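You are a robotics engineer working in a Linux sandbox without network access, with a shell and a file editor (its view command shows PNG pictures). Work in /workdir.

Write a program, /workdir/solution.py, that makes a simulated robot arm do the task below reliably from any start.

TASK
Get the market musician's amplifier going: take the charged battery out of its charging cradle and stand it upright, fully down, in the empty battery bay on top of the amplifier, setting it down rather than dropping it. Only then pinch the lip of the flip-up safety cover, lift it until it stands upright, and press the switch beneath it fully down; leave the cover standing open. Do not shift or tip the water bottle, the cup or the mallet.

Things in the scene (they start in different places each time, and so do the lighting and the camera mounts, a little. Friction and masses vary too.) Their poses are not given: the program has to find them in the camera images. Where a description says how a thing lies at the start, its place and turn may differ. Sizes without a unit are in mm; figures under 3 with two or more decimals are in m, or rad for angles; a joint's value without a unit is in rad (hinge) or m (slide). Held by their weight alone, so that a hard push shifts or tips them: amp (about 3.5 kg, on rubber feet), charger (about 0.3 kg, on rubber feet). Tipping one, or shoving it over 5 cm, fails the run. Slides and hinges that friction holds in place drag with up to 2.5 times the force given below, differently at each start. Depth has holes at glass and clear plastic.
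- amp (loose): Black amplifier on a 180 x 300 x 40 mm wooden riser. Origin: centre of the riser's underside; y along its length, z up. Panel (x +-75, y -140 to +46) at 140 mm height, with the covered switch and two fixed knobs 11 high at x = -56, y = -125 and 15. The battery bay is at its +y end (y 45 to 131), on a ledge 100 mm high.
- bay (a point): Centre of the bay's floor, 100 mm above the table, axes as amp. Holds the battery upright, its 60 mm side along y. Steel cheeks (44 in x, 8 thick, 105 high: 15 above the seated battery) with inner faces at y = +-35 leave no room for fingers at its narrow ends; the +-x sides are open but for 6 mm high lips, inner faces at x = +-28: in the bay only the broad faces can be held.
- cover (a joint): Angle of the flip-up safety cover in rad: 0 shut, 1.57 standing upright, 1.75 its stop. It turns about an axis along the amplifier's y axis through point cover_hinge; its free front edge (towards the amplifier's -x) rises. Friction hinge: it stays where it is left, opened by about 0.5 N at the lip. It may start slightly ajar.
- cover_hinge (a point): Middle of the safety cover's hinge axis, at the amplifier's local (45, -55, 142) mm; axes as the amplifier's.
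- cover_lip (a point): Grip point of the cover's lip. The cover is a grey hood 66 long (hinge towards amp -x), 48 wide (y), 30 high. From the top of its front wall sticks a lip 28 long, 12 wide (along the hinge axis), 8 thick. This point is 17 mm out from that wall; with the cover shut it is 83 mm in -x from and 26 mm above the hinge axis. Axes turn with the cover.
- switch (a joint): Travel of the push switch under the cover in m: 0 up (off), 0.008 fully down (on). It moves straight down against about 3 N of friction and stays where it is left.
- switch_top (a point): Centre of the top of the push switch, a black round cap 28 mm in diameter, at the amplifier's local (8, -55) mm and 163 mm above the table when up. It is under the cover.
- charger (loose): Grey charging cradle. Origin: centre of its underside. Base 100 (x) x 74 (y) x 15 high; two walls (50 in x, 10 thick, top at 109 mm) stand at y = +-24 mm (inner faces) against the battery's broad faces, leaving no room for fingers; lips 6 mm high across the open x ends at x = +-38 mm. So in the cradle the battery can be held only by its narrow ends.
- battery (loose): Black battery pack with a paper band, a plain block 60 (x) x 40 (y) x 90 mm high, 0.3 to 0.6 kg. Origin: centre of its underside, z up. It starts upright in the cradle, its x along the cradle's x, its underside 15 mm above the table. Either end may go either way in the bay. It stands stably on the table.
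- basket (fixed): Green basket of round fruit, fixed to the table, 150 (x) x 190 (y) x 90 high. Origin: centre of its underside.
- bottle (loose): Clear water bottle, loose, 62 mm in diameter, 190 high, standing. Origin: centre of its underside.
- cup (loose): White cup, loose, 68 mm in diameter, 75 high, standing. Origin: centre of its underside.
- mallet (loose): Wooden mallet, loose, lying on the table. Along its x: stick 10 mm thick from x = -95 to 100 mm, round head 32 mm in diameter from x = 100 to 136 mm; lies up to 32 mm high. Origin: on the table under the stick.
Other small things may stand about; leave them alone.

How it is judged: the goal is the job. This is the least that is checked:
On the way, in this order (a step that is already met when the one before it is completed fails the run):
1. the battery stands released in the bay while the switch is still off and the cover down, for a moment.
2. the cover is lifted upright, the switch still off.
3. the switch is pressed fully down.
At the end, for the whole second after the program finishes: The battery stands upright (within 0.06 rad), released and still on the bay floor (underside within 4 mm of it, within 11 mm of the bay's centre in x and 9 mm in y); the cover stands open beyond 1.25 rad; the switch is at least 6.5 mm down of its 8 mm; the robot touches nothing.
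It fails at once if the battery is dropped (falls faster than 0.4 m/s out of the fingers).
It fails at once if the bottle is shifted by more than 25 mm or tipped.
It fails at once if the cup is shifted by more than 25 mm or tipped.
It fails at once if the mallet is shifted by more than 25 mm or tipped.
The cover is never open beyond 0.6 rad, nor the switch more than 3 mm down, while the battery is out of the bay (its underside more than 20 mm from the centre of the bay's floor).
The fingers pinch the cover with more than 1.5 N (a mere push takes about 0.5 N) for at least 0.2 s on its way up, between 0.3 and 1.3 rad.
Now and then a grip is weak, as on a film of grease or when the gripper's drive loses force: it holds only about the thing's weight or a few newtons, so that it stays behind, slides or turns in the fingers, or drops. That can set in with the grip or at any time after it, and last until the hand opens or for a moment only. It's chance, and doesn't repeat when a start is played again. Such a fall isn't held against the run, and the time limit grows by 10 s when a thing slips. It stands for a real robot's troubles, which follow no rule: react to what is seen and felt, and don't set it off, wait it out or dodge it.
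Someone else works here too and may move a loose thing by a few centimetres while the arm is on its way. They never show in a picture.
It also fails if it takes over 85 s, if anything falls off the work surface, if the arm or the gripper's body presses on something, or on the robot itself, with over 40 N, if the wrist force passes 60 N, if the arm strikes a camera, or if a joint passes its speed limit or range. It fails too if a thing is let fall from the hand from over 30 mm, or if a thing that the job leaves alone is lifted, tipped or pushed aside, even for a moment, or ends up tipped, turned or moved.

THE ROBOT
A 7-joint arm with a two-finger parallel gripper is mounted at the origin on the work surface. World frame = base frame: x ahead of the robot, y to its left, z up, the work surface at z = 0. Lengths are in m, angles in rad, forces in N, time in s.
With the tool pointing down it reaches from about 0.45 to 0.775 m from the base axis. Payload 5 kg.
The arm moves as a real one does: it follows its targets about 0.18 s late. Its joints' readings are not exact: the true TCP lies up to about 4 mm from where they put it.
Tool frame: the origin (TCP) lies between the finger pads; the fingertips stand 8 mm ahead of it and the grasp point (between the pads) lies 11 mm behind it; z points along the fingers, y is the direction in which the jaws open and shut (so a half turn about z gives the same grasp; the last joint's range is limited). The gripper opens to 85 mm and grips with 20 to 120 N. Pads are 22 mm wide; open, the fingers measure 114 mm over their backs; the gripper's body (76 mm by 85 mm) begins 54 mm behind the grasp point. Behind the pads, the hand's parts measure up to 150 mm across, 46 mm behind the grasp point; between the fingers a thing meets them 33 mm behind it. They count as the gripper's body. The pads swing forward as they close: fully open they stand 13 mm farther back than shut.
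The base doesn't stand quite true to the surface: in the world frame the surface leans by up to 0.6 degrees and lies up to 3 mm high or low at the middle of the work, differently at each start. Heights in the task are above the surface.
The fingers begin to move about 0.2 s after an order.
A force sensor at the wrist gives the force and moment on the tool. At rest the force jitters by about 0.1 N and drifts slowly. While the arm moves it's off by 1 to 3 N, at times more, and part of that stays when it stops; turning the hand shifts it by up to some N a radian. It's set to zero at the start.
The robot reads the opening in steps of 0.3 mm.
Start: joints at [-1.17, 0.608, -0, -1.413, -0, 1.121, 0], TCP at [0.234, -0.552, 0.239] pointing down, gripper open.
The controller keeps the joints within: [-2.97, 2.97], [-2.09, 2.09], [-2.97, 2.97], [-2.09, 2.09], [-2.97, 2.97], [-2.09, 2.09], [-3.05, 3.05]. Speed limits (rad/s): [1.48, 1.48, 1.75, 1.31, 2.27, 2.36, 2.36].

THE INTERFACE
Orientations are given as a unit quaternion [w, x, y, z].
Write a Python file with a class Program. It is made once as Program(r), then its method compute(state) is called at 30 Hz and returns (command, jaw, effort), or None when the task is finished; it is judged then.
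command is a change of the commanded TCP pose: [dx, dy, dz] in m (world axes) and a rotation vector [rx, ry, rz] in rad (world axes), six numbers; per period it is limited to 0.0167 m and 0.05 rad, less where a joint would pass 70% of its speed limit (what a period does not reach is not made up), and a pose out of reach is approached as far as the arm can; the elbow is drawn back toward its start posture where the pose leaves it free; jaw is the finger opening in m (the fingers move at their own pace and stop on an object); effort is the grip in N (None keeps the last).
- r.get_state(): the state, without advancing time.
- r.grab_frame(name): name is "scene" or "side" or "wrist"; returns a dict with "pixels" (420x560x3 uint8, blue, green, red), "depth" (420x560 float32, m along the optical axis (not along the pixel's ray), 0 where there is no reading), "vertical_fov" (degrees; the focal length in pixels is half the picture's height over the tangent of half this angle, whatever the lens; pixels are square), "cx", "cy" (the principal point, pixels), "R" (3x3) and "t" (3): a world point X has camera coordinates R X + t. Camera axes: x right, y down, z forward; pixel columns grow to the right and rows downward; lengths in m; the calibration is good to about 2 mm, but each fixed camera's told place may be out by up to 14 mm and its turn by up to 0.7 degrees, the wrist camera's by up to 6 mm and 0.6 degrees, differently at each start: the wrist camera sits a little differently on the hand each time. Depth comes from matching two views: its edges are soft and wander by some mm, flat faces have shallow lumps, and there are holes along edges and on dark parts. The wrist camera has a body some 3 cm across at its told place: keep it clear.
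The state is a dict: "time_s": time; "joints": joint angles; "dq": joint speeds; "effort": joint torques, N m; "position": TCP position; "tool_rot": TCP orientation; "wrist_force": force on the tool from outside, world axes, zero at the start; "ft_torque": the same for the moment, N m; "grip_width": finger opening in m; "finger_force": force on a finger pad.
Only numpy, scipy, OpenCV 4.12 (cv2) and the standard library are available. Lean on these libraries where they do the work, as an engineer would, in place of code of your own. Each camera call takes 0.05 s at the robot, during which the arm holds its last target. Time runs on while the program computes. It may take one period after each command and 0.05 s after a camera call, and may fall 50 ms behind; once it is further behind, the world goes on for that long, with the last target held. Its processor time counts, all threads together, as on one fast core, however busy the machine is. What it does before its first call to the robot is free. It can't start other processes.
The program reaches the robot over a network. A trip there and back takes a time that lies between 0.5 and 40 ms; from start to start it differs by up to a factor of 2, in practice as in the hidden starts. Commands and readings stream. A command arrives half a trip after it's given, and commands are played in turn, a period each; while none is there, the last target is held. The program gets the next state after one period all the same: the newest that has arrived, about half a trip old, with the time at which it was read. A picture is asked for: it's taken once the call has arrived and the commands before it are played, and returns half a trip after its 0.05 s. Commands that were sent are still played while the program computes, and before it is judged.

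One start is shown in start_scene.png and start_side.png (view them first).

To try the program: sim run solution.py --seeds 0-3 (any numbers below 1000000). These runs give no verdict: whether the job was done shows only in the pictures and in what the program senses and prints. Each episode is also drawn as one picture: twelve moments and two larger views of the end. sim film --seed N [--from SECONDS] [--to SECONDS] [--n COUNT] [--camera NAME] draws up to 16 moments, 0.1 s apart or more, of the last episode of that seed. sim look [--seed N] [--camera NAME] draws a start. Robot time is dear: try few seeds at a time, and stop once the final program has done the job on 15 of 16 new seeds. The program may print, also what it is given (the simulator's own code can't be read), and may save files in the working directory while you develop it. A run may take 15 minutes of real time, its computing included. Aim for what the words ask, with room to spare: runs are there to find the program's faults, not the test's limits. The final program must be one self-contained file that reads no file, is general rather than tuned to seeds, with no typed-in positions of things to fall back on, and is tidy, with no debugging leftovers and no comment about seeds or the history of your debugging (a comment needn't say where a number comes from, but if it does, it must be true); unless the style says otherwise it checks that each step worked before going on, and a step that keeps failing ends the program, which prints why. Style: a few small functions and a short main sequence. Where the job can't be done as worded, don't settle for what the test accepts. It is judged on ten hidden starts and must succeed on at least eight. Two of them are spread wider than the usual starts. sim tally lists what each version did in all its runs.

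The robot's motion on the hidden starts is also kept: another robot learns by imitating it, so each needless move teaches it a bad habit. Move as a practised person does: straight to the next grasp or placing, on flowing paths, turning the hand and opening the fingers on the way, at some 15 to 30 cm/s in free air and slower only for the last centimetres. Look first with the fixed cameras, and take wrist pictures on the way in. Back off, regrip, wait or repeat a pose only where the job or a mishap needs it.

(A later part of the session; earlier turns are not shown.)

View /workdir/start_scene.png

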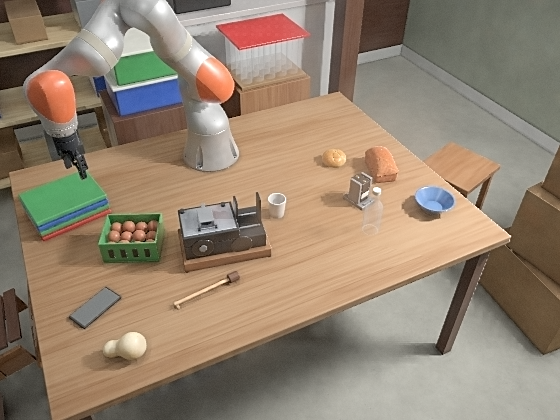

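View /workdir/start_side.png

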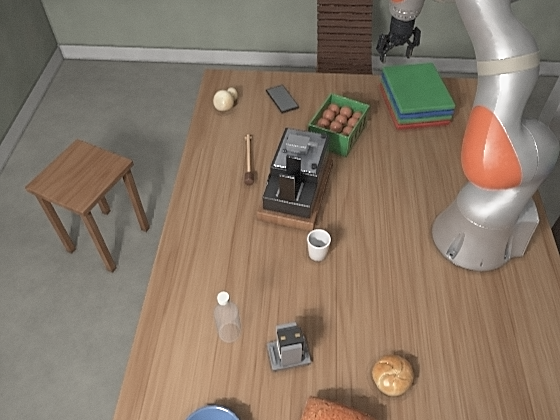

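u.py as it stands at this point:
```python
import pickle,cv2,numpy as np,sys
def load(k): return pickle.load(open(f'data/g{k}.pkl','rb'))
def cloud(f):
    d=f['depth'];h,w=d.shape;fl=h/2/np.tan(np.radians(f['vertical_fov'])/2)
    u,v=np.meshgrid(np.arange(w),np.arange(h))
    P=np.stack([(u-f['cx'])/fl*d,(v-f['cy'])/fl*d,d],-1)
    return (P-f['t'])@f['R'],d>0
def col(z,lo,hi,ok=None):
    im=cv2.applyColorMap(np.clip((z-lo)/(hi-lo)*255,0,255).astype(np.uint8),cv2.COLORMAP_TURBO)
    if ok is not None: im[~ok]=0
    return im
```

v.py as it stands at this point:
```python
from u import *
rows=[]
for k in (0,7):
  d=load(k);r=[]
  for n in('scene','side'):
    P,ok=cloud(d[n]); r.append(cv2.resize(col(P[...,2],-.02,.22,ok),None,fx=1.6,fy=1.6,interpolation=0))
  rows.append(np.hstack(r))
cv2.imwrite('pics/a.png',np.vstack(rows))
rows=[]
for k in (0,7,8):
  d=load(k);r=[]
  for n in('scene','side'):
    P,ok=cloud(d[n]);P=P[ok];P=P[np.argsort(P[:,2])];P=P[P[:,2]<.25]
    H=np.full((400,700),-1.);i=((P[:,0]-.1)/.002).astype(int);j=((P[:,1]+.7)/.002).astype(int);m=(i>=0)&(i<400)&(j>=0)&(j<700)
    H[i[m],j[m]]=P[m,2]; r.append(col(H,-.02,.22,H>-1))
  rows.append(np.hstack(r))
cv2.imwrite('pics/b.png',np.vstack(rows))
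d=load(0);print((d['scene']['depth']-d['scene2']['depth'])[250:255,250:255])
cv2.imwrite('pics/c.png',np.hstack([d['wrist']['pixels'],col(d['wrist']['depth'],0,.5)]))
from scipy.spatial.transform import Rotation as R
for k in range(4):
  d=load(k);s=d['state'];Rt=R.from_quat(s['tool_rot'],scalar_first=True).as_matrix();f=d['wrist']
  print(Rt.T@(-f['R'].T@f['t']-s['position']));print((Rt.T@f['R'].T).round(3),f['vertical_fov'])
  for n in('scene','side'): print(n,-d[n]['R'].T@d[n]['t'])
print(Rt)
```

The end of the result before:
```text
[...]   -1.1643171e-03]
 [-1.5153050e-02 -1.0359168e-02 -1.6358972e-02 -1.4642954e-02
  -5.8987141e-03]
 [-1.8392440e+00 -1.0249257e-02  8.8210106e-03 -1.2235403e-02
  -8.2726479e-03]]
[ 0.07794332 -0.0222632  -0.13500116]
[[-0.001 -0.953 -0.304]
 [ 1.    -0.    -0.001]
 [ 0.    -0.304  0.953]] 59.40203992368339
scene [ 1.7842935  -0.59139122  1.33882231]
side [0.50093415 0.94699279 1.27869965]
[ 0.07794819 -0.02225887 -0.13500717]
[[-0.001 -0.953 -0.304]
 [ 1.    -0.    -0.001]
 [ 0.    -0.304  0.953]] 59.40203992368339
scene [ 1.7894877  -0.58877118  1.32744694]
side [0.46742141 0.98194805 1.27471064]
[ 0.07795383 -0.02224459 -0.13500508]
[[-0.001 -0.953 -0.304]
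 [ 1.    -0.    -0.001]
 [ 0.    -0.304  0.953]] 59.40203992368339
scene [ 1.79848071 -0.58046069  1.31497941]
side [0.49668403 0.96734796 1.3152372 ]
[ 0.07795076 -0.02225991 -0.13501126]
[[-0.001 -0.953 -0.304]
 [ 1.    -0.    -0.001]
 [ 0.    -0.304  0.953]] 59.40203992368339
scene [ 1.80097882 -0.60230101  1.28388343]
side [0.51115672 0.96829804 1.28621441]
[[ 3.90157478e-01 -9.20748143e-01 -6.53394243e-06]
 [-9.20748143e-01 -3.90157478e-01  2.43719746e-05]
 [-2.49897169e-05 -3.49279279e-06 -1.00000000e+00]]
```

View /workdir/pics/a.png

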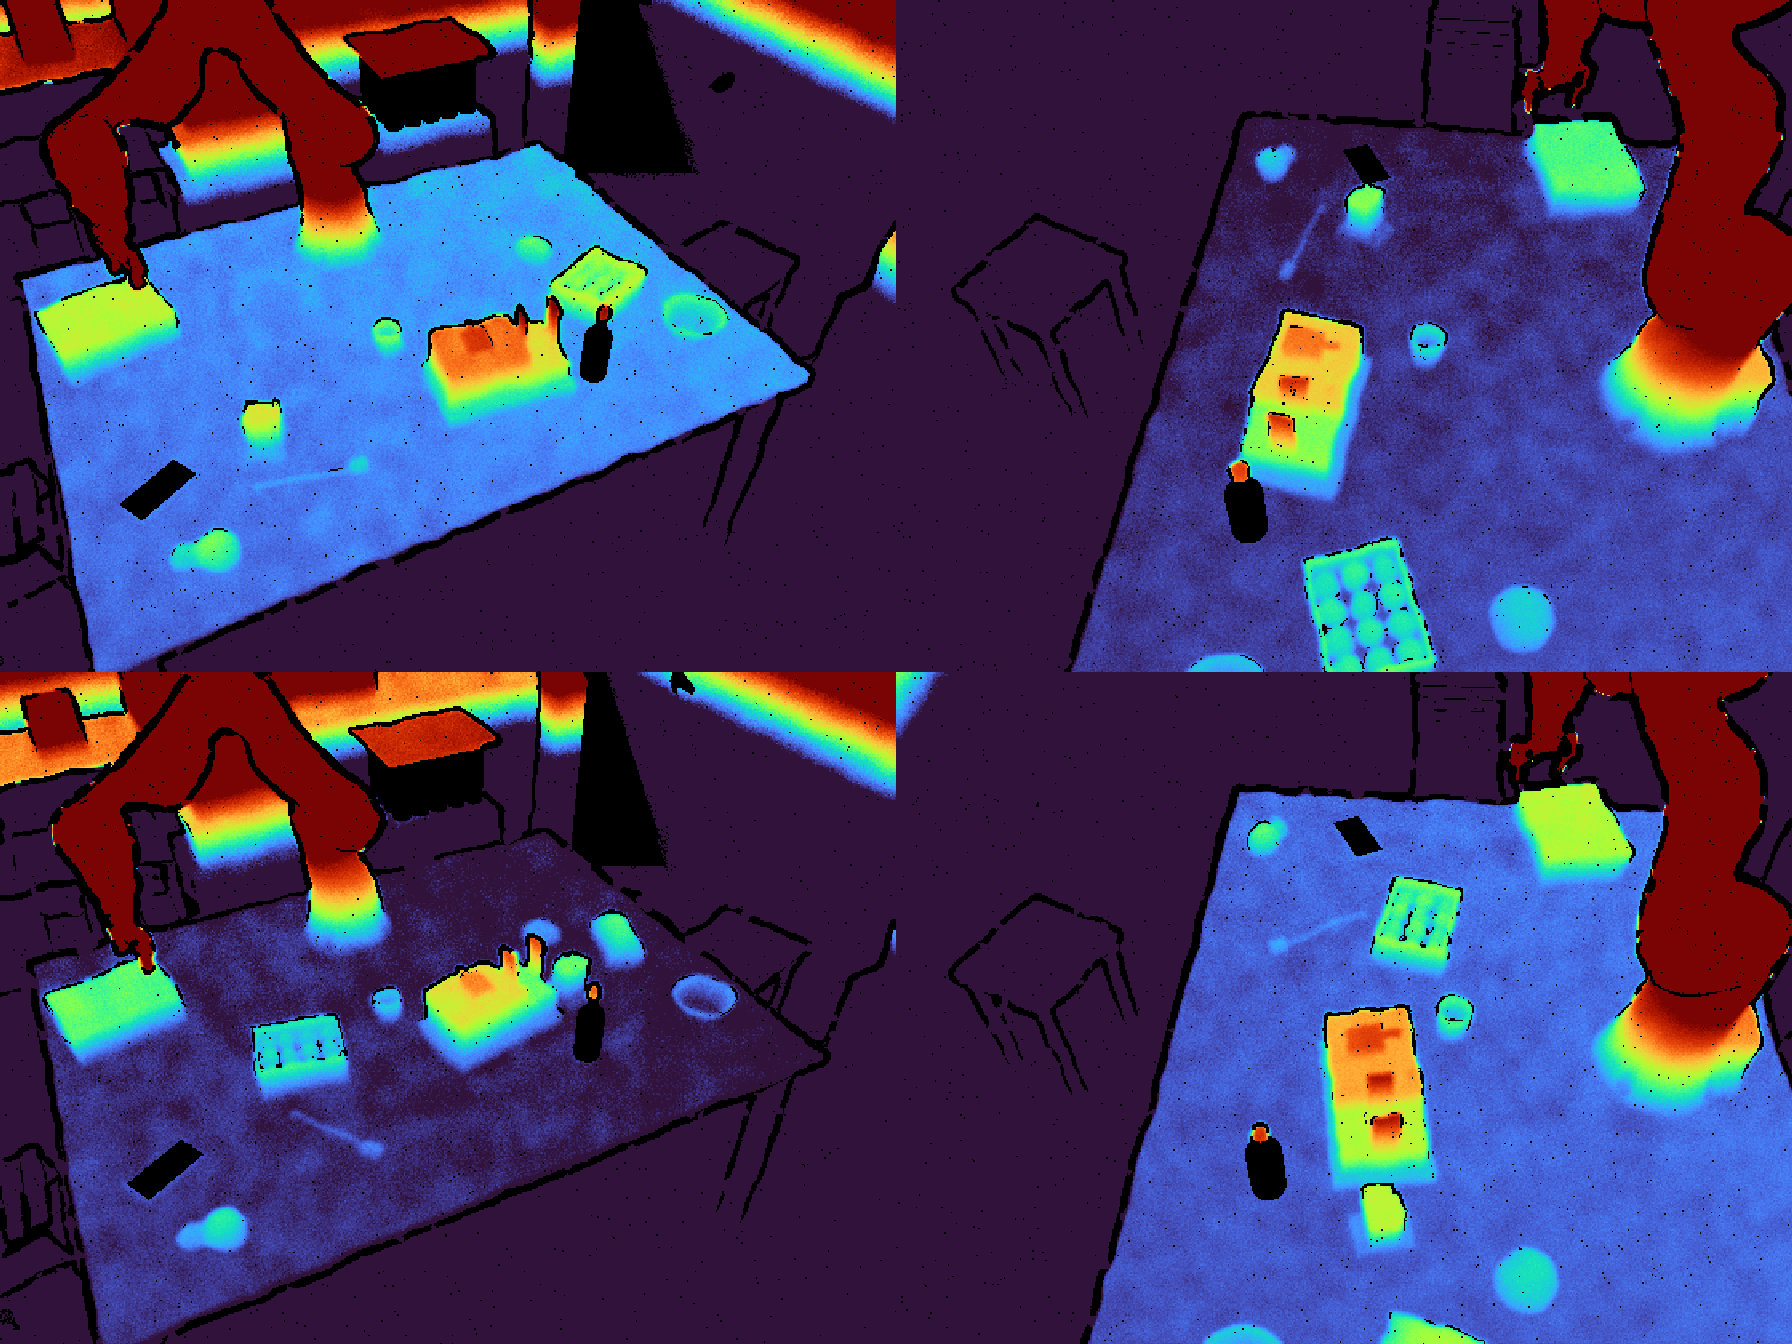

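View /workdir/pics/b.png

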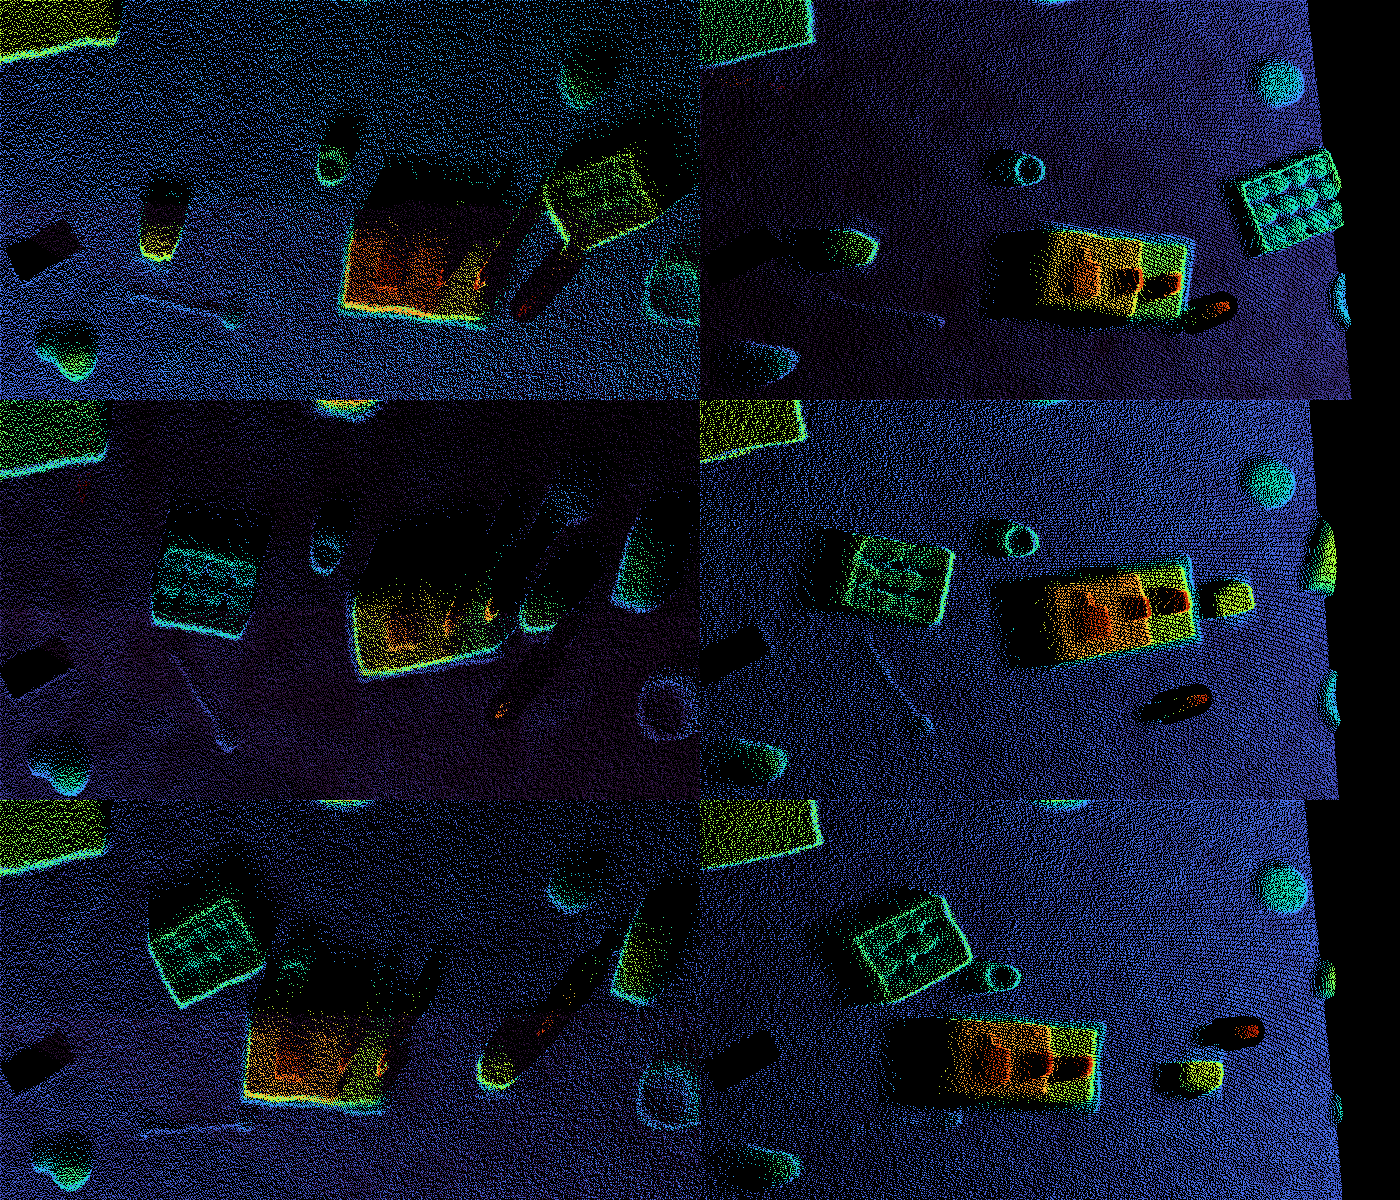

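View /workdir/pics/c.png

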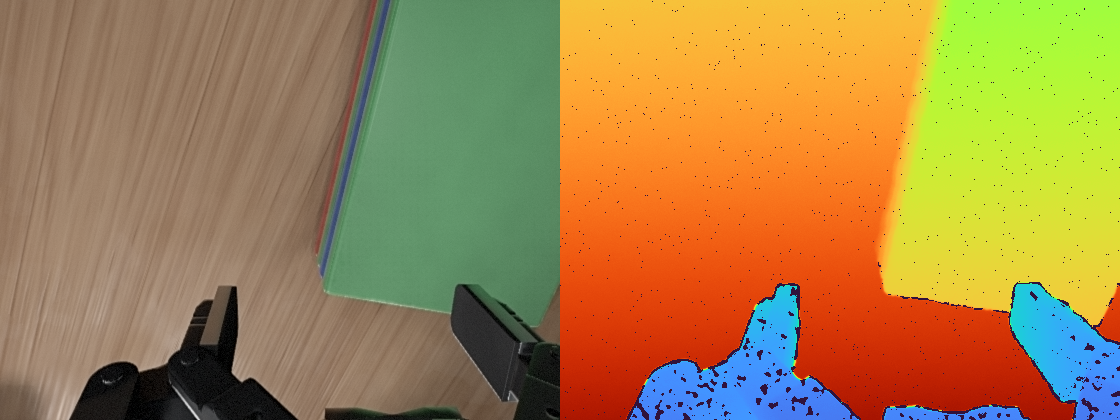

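```bash
cd /workdir; cat > co.py <<'E'
import numpy as np, cv2
from scipy.spatial.transform import Rotation as Rot
from scipy import ndimage
def boxes(*rows):
    b=np.array(rows,float).reshape(-1,3,2)/1000
    return b.mean(2),(b[...,1]-b[...,0])/2
AMP=boxes((-90,90,-150,150,0,40),(-75,75,-140,46,40,140),(-75,75,46,140,40,100),(-22,22,45,53,100,205),(-22,22,123,131,100,205),(-21,45,-79,-31,140,172))
CRADLE=boxes((-50,50,-37,37,0,15),(-25,25,24,34,15,109),(-25,25,-34,-24,15,109),(-30,30,-20,20,15,105))
def rz(a): 
    c,s=np.cos(a),np.sin(a);return np.array([[c,-s,0],[s,c,0],[0,0,1.]])
def cloud(f,step=1):
    d=f['depth'][::step,::step];fl=210/np.tan(np.radians(f['vertical_fov'])/2)
    v,u=np.nonzero(d>0);z=d[v,u]
    P=np.stack([(u*step-f['cx'])/fl*z,(v*step-f['cy'])/fl*z,z],-1)
    return (P-f['t'])@f['R']
def level(f):
    P=cloud(f);eye=-f['R'].T@f['t']
    P=P[(P[:,0]>.15)&(P[:,0]<.95)&(abs(P[:,1])<.75)&(P[:,2]>-.08)&(P[:,2]<.3)]
    S=P[::11];A=np.c_[S[:,:2],np.ones(len(S))];c=np.array([0,0,np.median(S[:,2])])
    for tol in(.025,.012,.008,.008):
        m=abs(S[:,2]-A@c)<tol;c=np.linalg.lstsq(A[m],S[m,2],rcond=None)[0]
    Q=Rot.from_rotvec([-c[1],c[0],0]).as_matrix()
    P=(P-eye)@Q.T+eye
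    P[:,2]-=np.median(P[::11][m,2])
    return P
def sdf(p,model):
    c,h=model;d=p[:,None]-c;q=abs(d)-h;o=np.maximum(q,0)
    s=np.sqrt((o*o).sum(2))+np.minimum(q.max(2),0);k=s.argmin(1);i=np.arange(len(p))
    q=q[i,k];n=np.where(s[i,k,None]>0,o[i,k],q==q.max(1,keepdims=True))*np.sign(d[i,k])
    return s[i,k],n/(np.linalg.norm(n,axis=1,keepdims=True)+1e-12)
def icp(P,model,pose,scales):
    pose=np.array(pose,float)
    for sc in scales:
        R=rz(pose[3]);p=(P-pose[:3])@R;s,n=sdf(p,model)
        w=1/(1+(s/sc)**2)**2
        J=np.c_[n[:,:2],n[:,1]*p[:,0]-n[:,0]*p[:,1]]
        x=np.linalg.solve(J.T@(J*w[:,None])+np.diag([1,1,1e-3]),J.T@(w*s))
        pose[:2]+=R[:2,:2]@x[:2];pose[3]+=x[2]
    return pose,np.mean(1/(1+(s/sc)**2))
def blobs(P,cell=.008):
    ij=((P[:,:2]-[0,-.8])/cell).astype(int);g=np.zeros((140,220),np.uint8);np.add.at(g,tuple(ij.T),1)
    lab,n=ndimage.label(g>0,np.ones((3,3)));l=lab[tuple(ij.T)]
    return sorted([P[l==k] for k in range(1,n+1) if (l==k).sum()>15],key=len,reverse=True)
def thin(P,n): return P[::max(1,len(P)//n)]
def find_amp(P):
    top=blobs(P[(P[:,2]>.125)&(P[:,2]<.18)&(np.hypot(P[:,0],P[:,1])>.3)])[0]
    c,_,a=cv2.minAreaRect(top[:,:2].astype(np.float32));c=np.array([*c,0])
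    N=P[(np.linalg.norm(P[:,:2]-c[:2],axis=1)<.22)&(P[:,2]>.02)]
    fits=[icp(thin(N,300),AMP,[*(c+rz(y)@[0,.047,0]),y],[.02,.02,.015,.01,.01]) for y in np.radians(a+np.arange(4)*90)]
    return icp(thin(N,1500),AMP,max(fits,key=lambda f:f[1])[0],[.01,.008,.006,.006,.006])
def find_cradle(P,amp):
    p=(P-amp[:3])@rz(amp[3]);P=P[(abs(p[:,0])>.1)|(abs(p[:,1])>.16)]
    out=[]
    for b in blobs(P[(P[:,2]>.06)&(P[:,2]<.125)]):
        c,sz,a=cv2.minAreaRect(b[:,:2].astype(np.float32))
        if not(.04<min(sz) and max(sz)<.125 and np.percentile(b[:,2],90)>.092):continue
        N=thin(P[(np.linalg.norm(P[:,:2]-c,axis=1)<.07)&(P[:,2]>.009)],400)
        fits=[icp(N,CRADLE,[*c,0,y],[.01,.01,.008,.006,.005,.005,.005,.005]) for y in np.arange(4)*np.pi/4]
        out.append(fits)
    return out
if __name__=='__main__':
  from u import load
  import time
  np.set_printoptions(precision=3,suppress=True)
  for k in range(12):
    d=load(k);t=time.time();Ps=[level(d[n]) for n in('scene','side')];fs=[find_amp(P) for P in Ps]
    for f in fs:f[0][3]=(f[0][3]+np.pi)%(2*np.pi)-np.pi
    amp=(fs[0][0]+fs[1][0])/2
    P=np.vstack([P+(amp-f[0])[:3] for P,f in zip(Ps,fs)])
    print(k,fs)
    for fits in find_cradle(P,amp): print('   ',[(f[0][[0,1,3]],round(float(f[1]),3)) for f in fits])
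    print(time.time()-t)
E
OMP_NUM_THREADS=1 python3 co.py
```

```text
0 [(array([ 0.662,  0.117,  0.   , -0.11 ]), np.float64(0.7604109967727225)), (array([ 0.665,  0.116,  0.   , -0.126]), np.float64(0.7577654987176201))]
    [(array([ 0.602, -0.404, -0.062]), 0.69), (array([ 0.605, -0.403,  0.643]), 0.68), (array([ 0.602, -0.4  ,  1.544]), 0.681), (array([ 0.601, -0.403,  2.343]), 0.674)]
0.08326148986816406
1 [(array([ 0.603, -0.113,  0.   ,  0.054]), np.float64(0.7644173950949624)), (array([ 0.607, -0.105,  0.   ,  0.052]), np.float64(0.6775917697906452))]
    [(array([ 0.518, -0.423, -0.017]), 0.716), (array([ 0.515, -0.419,  0.827]), 0.685), (array([ 0.514, -0.419,  1.497]), 0.674), (array([ 0.516, -0.425,  2.41 ]), 0.691)]
0.06311178207397461
2 [(array([ 0.661,  0.05 ,  0.   , -0.232]), np.float64(0.7498218377422505)), (array([ 0.671,  0.056,  0.   , -0.237]), np.float64(0.7228323344696512))]
    [(array([ 0.457, -0.339, -0.112]), 0.706), (array([ 0.46 , -0.338,  0.672]), 0.692), (array([ 0.454, -0.334,  1.514]), 0.679), (array([ 0.453, -0.339,  2.248]), 0.651)]
0.06685781478881836
3 [(array([0.59 , 0.019, 0.   , 0.262]), np.float64(0.7351996343195597)), (array([0.584, 0.019, 0.   , 0.238]), np.float64(0.6773335216126631))]
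    [(array([ 0.492,  0.413, -0.018]), 0.771), (array([0.494, 0.418, 0.816]), 0.68), (array([0.49 , 0.416, 1.665]), 0.69), (array([0.492, 0.416, 2.506]), 0.691)]
0.06401276588439941
4 [(array([ 0.677, -0.067,  0.   , -0.251]), np.float64(0.7224495272060566)), (array([ 0.685, -0.07 ,  0.   , -0.234]), np.float64(0.7580291742747093))]
    [(array([ 0.626, -0.344, -0.075]), 0.752), (array([ 0.631, -0.346,  0.826]), 0.701), (array([ 0.63 , -0.342,  1.637]), 0.706), (array([ 0.627, -0.344,  2.417]), 0.735)]
0.06504321098327637
5 [(array([ 0.584,  0.062,  0.   , -0.108]), np.float64(0.746996313893778)), (array([ 0.584,  0.063,  0.   , -0.12 ]), np.float64(0.7716623781559263))]
    [(array([ 0.406,  0.387, -0.184]), 0.716), (array([0.406, 0.39 , 0.747]), 0.716), (array([0.404, 0.389, 1.51 ]), 0.671), (array([0.404, 0.387, 2.592]), 0.763)]
0.061928749084472656
6 [(array([ 0.667,  0.008,  0.   , -0.163]), np.float64(0.7798704362850262)), (array([ 0.674,  0.004,  0.   , -0.15 ]), np.float64(0.7723300099146747))]
    [(array([ 0.432, -0.384,  0.005]), 0.693), (array([ 0.432, -0.384,  0.781]), 0.636), (array([ 0.43 , -0.379,  1.537]), 0.666), (array([ 0.43 , -0.386,  2.3  ]), 0.644)]
0.06481027603149414
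7 [(array([0.548, 0.162, 0.   , 0.185]), np.float64(0.7119628020354846)), (array([0.533, 0.156, 0.   , 0.189]), np.float64(0.6755050931598446))]
    [(array([0.518, 0.379, 0.086]), 0.749), (array([0.519, 0.381, 0.639]), 0.723), (array([0.52 , 0.383, 1.563]), 0.718), (array([0.518, 0.382, 2.368]), 0.709)]
0.0664682388305664
8 [(array([ 0.629, -0.069,  0.   , -0.077]), np.float64(0.7147136027273161)), (array([ 0.623, -0.054,  0.   , -0.075]), np.float64(0.6708206050170851))]
    [(array([0.65 , 0.297, 0.032]), 0.756), (array([0.649, 0.295, 0.712]), 0.671), (array([0.649, 0.299, 1.493]), 0.682), (array([0.647, 0.297, 2.361]), 0.682)]
0.06257367134094238
9 [(array([ 0.68,  0.05,  0.  , -0.28]), np.float64(0.7665643755683245)), (array([ 0.694,  0.054,  0.   , -0.239]), np.float64(0.7993807859619544))]
0.052362680435180664
10 [(array([ 0.66 ,  0.011,  0.   , -0.211]), np.float64(0.7303113230663991)), (array([ 0.663,  0.011,  0.   , -0.213]), np.float64(0.7793892272834124))]
    [(array([ 0.413, -0.391, -0.059]), 0.741), (array([ 0.415, -0.392,  0.727]), 0.691), (array([ 0.417, -0.388,  1.567]), 0.695), (array([ 0.413, -0.389,  2.343]), 0.713)]
0.0656576156616211
11 [(array([ 0.546, -0.044,  0.   , -0.274]), np.float64(0.7389472408253202)), (array([ 0.567, -0.036,  0.   , -0.281]), np.float64(0.724681325559497))]
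    [(array([ 0.361,  0.411, -0.154]), 0.69), (array([0.365, 0.413, 0.821]), 0.689), (array([0.36 , 0.413, 1.531]), 0.665), (array([0.362, 0.411, 2.565]), 0.743)]
0.0695180892944336
```

```bash
cd /workdir; cat > ex.py <<'E'
import numpy as np, pickle, sys
sys.path.insert(0,'/workdir')
E
sed '/^if __name__/,$d' co.py >> ex.py; cat >> ex.py <<'E'
def toolR(yaw): return rz(yaw)@np.diag([1.,-1,-1])
class Program:
    def __init__(s,r): s.r=r;s.g=s.main();s.log=[];s.pics=[];s.jaw=.085;s.eff=40
    def compute(s,st):
        s.st=st
        c=next(s.g,None)
        if c is None:
            pickle.dump((s.log,s.pics),open('data/ex.pkl','wb'));return None
        s.log.append((st,s.q.copy(),s.jaw));return c,s.jaw,s.eff
    def xyz(s,q): return np.array([q[0]*np.cos(q[1]),q[0]*np.sin(q[1]),q[2]])
    def go(s,p,yaw,T):
        q0=s.q.copy();q1=np.array([np.hypot(*p[:2]),np.arctan2(p[1],p[0]),p[2],yaw]);n=int(T*30)
        for i in range(1,n+1):
            q=q0+(q1-q0)*(1-np.cos(np.pi*i/n))/2;c=np.r_[s.xyz(q)-s.xyz(s.q),0,0,q[3]-s.q[3]];s.q=q;yield c
    def wait(s,T):
        for i in range(int(T*30)): yield np.zeros(6)
    def pic(s,n): s.pics.append((n,s.st,s.r.grab_frame('wrist'),s.r.get_state()))
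    def main(s):
        st=s.st;p=st['position'];R=Rot.from_quat(st['tool_rot'],scalar_first=True).as_matrix()
        s.q=np.array([np.hypot(*p[:2]),np.arctan2(p[1],p[0]),p[2],np.arctan2(R[1,0],R[0,0])])
        Ps=[level(s.r.grab_frame(n)) for n in('scene','side')];fs=[find_amp(P) for P in Ps]
        for f in fs:f[0][3]=(f[0][3]+np.pi)%(2*np.pi)-np.pi
        amp=(fs[0][0]+fs[1][0])/2
        P=np.vstack([P+(amp-f[0])[:3] for P,f in zip(Ps,fs)])
        c=max(find_cradle(P,amp)[0],key=lambda f:f[1])[0];print(amp,c)
        s.pic('start')
        y=c[3]-np.pi/2
        yield from s.go([c[0],c[1],.25],y,2);s.pic('moving');yield from s.wait(.6);s.pic('c25')
        yield from s.go([c[0],c[1],.15],y,1);yield from s.wait(.6);s.pic('c15')
        yield from s.go([c[0],c[1],.3],y,1)
        for j in(.06,.04,.012,0):
            s.jaw=j;yield from s.wait(.8);s.pic('jaw')
        s.jaw=.085
        b=amp[:3]+rz(amp[3])@[0,.088,.3]
        yield from s.go(amp[:3]+[0,-.05,.32],amp[3]-np.pi/2,2.5);s.pic('moving');yield from s.wait(.6);s.pic('a')
        yield from s.go(b,amp[3]-np.pi/2,1);yield from s.wait(.6);s.pic('bay')
        b=amp[:3]+rz(amp[3])@[-.038,-.055,.27]
        yield from s.go(b,amp[3],2);yield from s.wait(.6);s.pic('cover')
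        yield from s.go(b-[0,0,.06],amp[3],1);yield from s.wait(.6);s.pic('cover')
E
sim run ex.py --seeds 0; cat > v.py <<'E'
from u import *
log,pics=pickle.load(open('data/ex.pkl','rb'))
ims=[]
for n,s0,f,s1 in pics:
    P,ok=cloud(f);ims.append(np.hstack([f['pixels'],col(P[...,2],-.02,.3,ok)]));print(n,s0['time_s'],s1['time_s'],s1['grip_width'])
sel=[2,3,5,7,9,10,11,12]
cv2.imwrite('pics/a.png',np.vstack([np.hstack([ims[sel[2*i]],ims[sel[2*i+1]]]) for i in range(4)]))
np.set_printoptions(precision=4,suppress=True,linewidth=200)
for st,q,j in log[::6]:
    p=np.array([q[0]*np.cos(q[1]),q[0]*np.sin(q[1]),q[2]]);print(round(st['time_s'],2),(st['position']-p)*1000,st['wrist_force'].round(1),j,st['grip_width'],round(st['finger_force'],1),st['joints'][[2,4,6]])
E
python3 v.py
```

View /workdir/pics/a.png

```text
seed 0: ran (19.55 s)
  peaks (forces smoothed over 0.04 s; joint_speed as a share of its limit): {'wrist_N': 1.29, 'joint_speed': 0.54}
  printed:
    [ 0.66332153  0.11695266  0.         -0.11815405] [ 0.60228605 -0.40354509  0.         -0.06157885]
seed 0 drawn, picture: /workdir/pics/film_13_0.png
1 run
start 0.0 0.1833 0.085466
moving 2.1833 2.25 0.0849
c25 2.85 2.9167 0.0849
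c15 4.5167 4.575 0.0849
jaw 6.375 6.4333 0.059996
jaw 7.2333 7.3 0.039903
jaw 8.1 8.1667 0.011885999999999999
jaw 8.9667 9.0333 0.0
moving 11.5333 11.5917 0.0849
a 12.1917 12.25 0.0849
bay 13.85 13.9167 0.0849
cover 16.5167 16.5833 0.0849
cover 18.1833 18.25 0.0849
0.0 [-0.2529 -0.0142 -0.0073] [0. 0. 0.] 0.085 0.085466 0.0 [ 0. -0.  0.]
0.38 [-11.0901  -0.7676  -0.3173] [-1.  -0.   0.2] 0.085 0.085466 0.0 [-0.0002  0.0001  0.0036]
0.58 [-28.2643  -2.9777  -0.788 ] [-1.8  0.1 -0.6] 0.085 0.0849 0.0 [-0.0015  0.0008  0.0371]
0.78 [-44.0985  -7.3996  -1.2218] [-1.6 -0.   0.1] 0.085 0.0849 0.0 [-0.0043  0.0027  0.1138]
0.98 [-55.8033 -14.1673  -1.534 ] [-1.  -0.7 -0.7] 0.085 0.0849 0.0 [-0.0089  0.0059  0.229 ]
1.18 [-61.6129 -22.0201  -1.6912] [ 0.1 -0.6 -0.1] 0.085 0.0849 0.0 [-0.0149  0.0103  0.3718]
1.38 [-60.7054 -28.6358  -1.6872] [ 0.8  0.7 -0. ] 0.085 0.0849 0.0 [-0.0217  0.0157  0.5284]
1.58 [-53.4191 -31.4326  -1.5104] [0.8 0.3 0.2] 0.085 0.0849 0.0 [-0.0284  0.0213  0.6838]
1.78 [-41.1494 -28.5945  -1.1728] [ 0.   0.4 -0.2] 0.085 0.0849 0.0 [-0.0339  0.0263  0.8228]
1.98 [-25.7308 -19.9544  -0.8042] [ 1.4 -0.  -0.1] 0.085 0.0849 0.0 [-0.0374  0.0296  0.9319]
2.18 [-8.9179 -7.258  -0.3109] [ 1.1  0.5 -0.2] 0.085 0.0849 0.0 [-0.0383  0.0307  1.0003]
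2.45 [-0.6515 -0.5112 -0.0406] [ 0.7 -0.  -0.3] 0.085 0.0849 0.0 [-0.0364  0.0294  1.027 ]
2.65 [-0.12   -0.0968 -0.0109] [ 0.9 -0.3 -0.3] 0.085 0.0849 0.0 [-0.0339  0.0273  1.0299]
2.85 [-0.0186 -0.0143  0.2805] [ 0.7 -0.4 -0.2] 0.085 0.0849 0.0 [-0.0312  0.0251  1.0311]
3.12 [ 0.0355 -0.0284 11.5642] [ 1.  -0.3  0.4] 0.085 0.0849 0.0 [-0.0285  0.023   1.0321]
3.32 [ 0.1025 -0.0792 26.0596] [ 1.  -0.9  0.6] 0.085 0.0849 0.0 [-0.0262  0.0214  1.0326]
3.52 [ 0.1696 -0.1189 31.7665] [ 1.   0.1 -0.2] 0.085 0.0849 0.0 [-0.0239  0.02    1.033 ]
3.72 [ 0.1249 -0.0835 25.487 ] [ 0.5 -0.4 -0.5] 0.085 0.0849 0.0 [-0.0216  0.0187  1.0334]
3.92 [ 0.0263 -0.0193  9.8036] [ 0.8 -0.  -1.3] 0.085 0.0849 0.0 [-0.0197  0.0175  1.0338]
4.12 [-0.0376  0.0347  1.4391] [ 0.9 -0.4 -0.3] 0.085 0.0849 0.0 [-0.018   0.0162  1.0344]
4.32 [-0.0235  0.0031  0.1883] [ 0.9 -0.1 -0.2] 0.085 0.0849 0.0 [-0.0166  0.015   1.035 ]
4.52 [ 0.0027  0.0183 -0.3865] [ 0.8 -0.2 -0.2] 0.085 0.0849 0.0 [-0.0152  0.0138  1.0356]
4.78 [ -0.0751   0.0604 -17.3505] [ 0.5 -0.5 -1.1] 0.085 0.0849 0.0 [-0.0139  0.0126  1.0361]
4.97 [ -0.0272   0.0318 -39.1293] [ 0.7 -0.6 -1.3] 0.085 0.0849 0.0 [-0.013   0.0115  1.0367]
5.17 [  0.2407  -0.1421 -47.7087] [ 0.4 -1.4 -1. ] 0.085 0.0849 0.0 [-0.0122  0.0103  1.0373]
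5.38 [  0.4252  -0.2502 -38.3003] [0.7 0.  0.4] 0.085 0.0849 0.0 [-0.0114  0.0092  1.038 ]
5.58 [  0.3193  -0.2079 -14.6916] [ 0.5 -0.2  1.5] 0.06 0.0849 0.0 [-0.0106  0.0083  1.0386]
5.78 [ 0.0996 -0.0671 -2.1892] [ 0.7 -0.3  0.5] 0.06 0.0849 0.0 [-0.0098  0.0077  1.039 ]
5.97 [ 0.0047 -0.0047 -0.2921] [ 0.8 -0.3 -0.1] 0.06 0.060562 0.0 [-0.009   0.007   1.0392]
6.17 [-0.0045  0.001  -0.0345] [ 0.8 -0.1 -0.2] 0.06 0.059996 0.0 [-0.0083  0.0065  1.0395]
6.38 [-0.0046  0.0021  0.0009] [ 0.9 -0.1 -0.3] 0.04 0.059996 0.0 [-0.0076  0.0059  1.0397]
6.63 [-0.0114  0.0052  0.0068] [ 0.8 -0.1 -0.2] 0.04 0.059996 0.0 [-0.007   0.0054  1.0399]
6.83 [-0.0091  0.0083 -0.0064] [ 0.7 -0.  -0.2] 0.04 0.039903 0.0 [-0.0064  0.005   1.04  ]
7.03 [-0.0016  0.0054  0.0034] [ 0.8 -0.2 -0.2] 0.04 0.039903 0.0 [-0.0059  0.0046  1.0402]
7.23 [-0.0014  0.01   -0.0056] [ 0.8 -0.1 -0.2] 0.012 0.039903 0.0 [-0.0054  0.0042  1.0404]
7.5 [-0.0007  0.0195  0.0028] [ 0.9 -0.2 -0.2] 0.012 0.039903 0.0 [-0.005   0.0039  1.0405]
7.7 [-0.0118  0.0089  0.0007] [ 0.8 -0.1 -0.3] 0.012 0.013301 0.0 [-0.0046  0.0036  1.0406]
7.9 [-0.0083  0.0139  0.0118] [ 0.8 -0.  -0.3] 0.012 0.011885999999999999 0.0 [-0.0042  0.0033  1.0407]
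8.1 [0.0001 0.0124 0.006 ] [ 1.   0.  -0.2] 0 0.011885999999999999 0.0 [-0.0039  0.003   1.0408]
8.37 [-0.0097 -0.003   0.0033] [ 0.9 -0.1 -0.3] 0 0.011885999999999999 0.0 [-0.0035  0.0028  1.0409]
8.57 [-0.0102  0.0082  0.0019] [ 0.9 -0.  -0.3] 0 0.0 0.0 [-0.0033  0.0026  1.041 ]
8.77 [-0.0052  0.0021  0.0014] [ 0.9 -0.1 -0.3] 0 0.0 0.0 [-0.003   0.0024  1.0411]
8.97 [-0.1123 -0.1898 -0.012 ] [ 0.8 -0.1 -0.2] 0.085 0.0 0.0 [-0.0028  0.0022  1.0412]
9.23 [-4.3599 -8.6602 -0.3868] [ 0.4 -0.7 -0.2] 0.085 0.0 0.0 [-0.0025  0.0019  1.0429]
9.43 [-10.6183 -22.4351  -1.0099] [ 0.2 -0.8  0.3] 0.085 0.027167999999999998 0.0 [-0.002   0.0015  1.0588]
9.63 [-15.1723 -36.1318  -1.5994] [ 1.1 -1.3  0.2] 0.085 0.056882999999999996 0.0 [-0.0011  0.0007  1.0957]
9.83 [-16.766  -48.0967  -2.0607] [ 0.7 -0.6  0.3] 0.085 0.084051 0.0 [ 0.0005 -0.0004  1.1526]
10.03 [-15.2659 -57.2851  -2.409 ] [ 1.1  0.5 -0.9] 0.085 0.0849 0.0 [ 0.0025 -0.0019  1.2262]
10.23 [-11.2298 -62.7136  -2.6171] [-0.1  0.2  0.2] 0.085 0.0849 0.0 [ 0.0051 -0.0037  1.312 ]
10.43 [ -5.7853 -63.8025  -2.6453] [ 1.4 -0.1 -0. ] 0.085 0.0849 0.0 [ 0.0081 -0.0058  1.4046]
10.63 [ -0.3479 -60.4142  -2.5243] [ 1.9 -1.3 -0. ] 0.085 0.0849 0.0 [ 0.0114 -0.008   1.4982]
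10.83 [  3.801  -52.984   -2.2264] [ 0.7 -0.4 -0.5] 0.085 0.0849 0.0 [ 0.0147 -0.0101  1.5869]
11.03 [  5.8078 -42.3173  -1.8095] [ 1.1 -0.3  0.2] 0.085 0.0849 0.0 [ 0.0177 -0.0119  1.6651]
11.23 [  5.4984 -29.3675  -1.2715] [0.5 0.8 0.1] 0.085 0.0849 0.0 [ 0.0198 -0.0132  1.7276]
11.43 [  3.2732 -14.9799  -0.6461] [ 0.9  0.  -0.7] 0.085 0.0849 0.0 [ 0.0209 -0.0138  1.7707]
11.69 [ 0.399  -1.6932 -0.0705] [ 0.7 -0.3  0.3] 0.085 0.0849 0.0 [ 0.0204 -0.0134  1.7937]
11.89 [ 0.045  -0.1996 -0.0152] [ 1.2 -0.5 -0.2] 0.085 0.0849 0.0 [ 0.0192 -0.0126  1.796 ]
12.09 [ 0.0032 -0.0126  0.0023] [ 1.2 -0.4 -0.1] 0.085 0.0849 0.0 [ 0.0177 -0.0117  1.7958]
12.35 [-1.0203 -5.6485  0.8464] [ 1.1 -0.6 -0.1] 0.085 0.0849 0.0 [ 0.0161 -0.0106  1.7955]
12.55 [ -3.8451 -26.0606   3.919 ] [ 0.6 -1.   0.5] 0.085 0.0849 0.0 [ 0.0159 -0.0106  1.8064]
12.75 [ -3.9604 -41.5217   6.1282] [ 0.1 -1.3  0.6] 0.085 0.0849 0.0 [ 0.0174 -0.012   1.8443]
12.95 [ -1.5304 -41.9131   6.0708] [ 0.9 -0.9  0.4] 0.085 0.0849 0.0 [ 0.0199 -0.014   1.9   ]
13.15 [  0.1707 -25.8966   3.6913] [ 1.4  0.3 -0.3] 0.085 0.0849 0.0 [ 0.0215 -0.0155  1.9528]
13.35 [ 0.0774 -5.5697  0.7557] [1.  0.7 0. ] 0.085 0.0849 0.0 [ 0.0214 -0.0156  1.9827]
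13.55 [-0.0058 -0.7286  0.0907] [ 0.6  0.1 -0.1] 0.085 0.0849 0.0 [ 0.02   -0.0147  1.9891]
13.75 [-0.0066 -0.0835  0.003 ] [ 0.7 -0.4 -0. ] 0.085 0.0849 0.0 [ 0.0184 -0.0136  1.9896]
14.02 [0.4379 1.6099 0.3262] [ 0.8 -0.3  0. ] 0.085 0.0849 0.0 [ 0.0167 -0.0123  1.9888]
14.22 [2.1314 7.8476 1.5516] [ 0.9 -0.   0. ] 0.085 0.0849 0.0 [ 0.0196 -0.0144  1.9643]
14.42 [ 4.2257 14.3477  2.9009] [1.  0.1 0. ] 0.085 0.0849 0.0 [ 0.0328 -0.0239  1.8748]
14.62 [ 6.3173 19.3016  3.9803] [ 0.4 -0.  -0. ] 0.085 0.0849 0.0 [ 0.0567 -0.0406  1.7173]
14.82 [ 8.1131 22.1206  4.6887] [-0.2  0.6  0.4] 0.085 0.0849 0.0 [ 0.0887 -0.0623  1.5056]
15.02 [ 9.2806 22.6013  4.9336] [-0.7 -0.5 -0.8] 0.085 0.0849 0.0 [ 0.1251 -0.0858  1.2603]
15.22 [ 9.4849 20.89    4.6958] [-0.6  0.2 -0.4] 0.085 0.0849 0.0 [ 0.1615 -0.1081  1.0049]
15.42 [ 8.5508 17.2853  4.0073] [-1.4 -0.5  0.8] 0.085 0.0849 0.0 [ 0.1931 -0.1265  0.7639]
15.62 [ 6.4711 12.2915  2.9203] [-0.5 -0.6  0.4] 0.085 0.0849 0.0 [ 0.2158 -0.139   0.5602]
15.82 [3.4899 6.3553 1.5374] [-1.8 -0.6  0. ] 0.085 0.0849 0.0 [ 0.2263 -0.144   0.413 ]
16.02 [0.7442 1.3366 0.3414] [-2.1 -0.7  0. ] 0.085 0.0849 0.0 [ 0.2228 -0.1408  0.3362]
16.22 [0.0856 0.1737 0.0394] [-1.8 -0.5  0. ] 0.085 0.0849 0.0 [ 0.2094 -0.132   0.3138]
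16.42 [0.0007 0.0352 0.0055] [-2.  -0.6  0.2] 0.085 0.0849 0.0 [ 0.1943 -0.1224  0.3053]
16.68 [-0.0032  0.0227  2.5594] [-2.  -0.4  0.1] 0.085 0.0849 0.0 [ 0.1773 -0.1116  0.298 ]
16.88 [ 0.0475  0.0303 11.6351] [-1.4 -0.8  0.8] 0.085 0.0849 0.0 [ 0.166  -0.1051  0.2939]
17.08 [ 0.0542  0.0408 18.1838] [-1.7 -0.8  1.1] 0.085 0.0849 0.0 [ 0.1531 -0.0991  0.2902]
17.28 [ 0.0704  0.0438 18.0477] [-1.9 -0.4  0.1] 0.085 0.0849 0.0 [ 0.1403 -0.0941  0.2873]
17.48 [ 0.0741  0.0332 11.0823] [-1.6 -0.5 -0.8] 0.085 0.0849 0.0 [ 0.1284 -0.0894  0.2844]
17.68 [-0.0464  0.0208  2.3738] [-2.3 -0.3 -0.4] 0.085 0.0849 0.0 [ 0.1181 -0.084   0.281 ]
17.88 [-0.0174  0.0111  0.3105] [-1.9 -0.2 -0.1] 0.085 0.0849 0.0 [ 0.1093 -0.0781  0.2771]
18.08 [-0.009   0.0057  0.0242] [-1.8 -0.3  0.1] 0.085 0.0849 0.0 [ 0.1012 -0.0724  0.2733]
```

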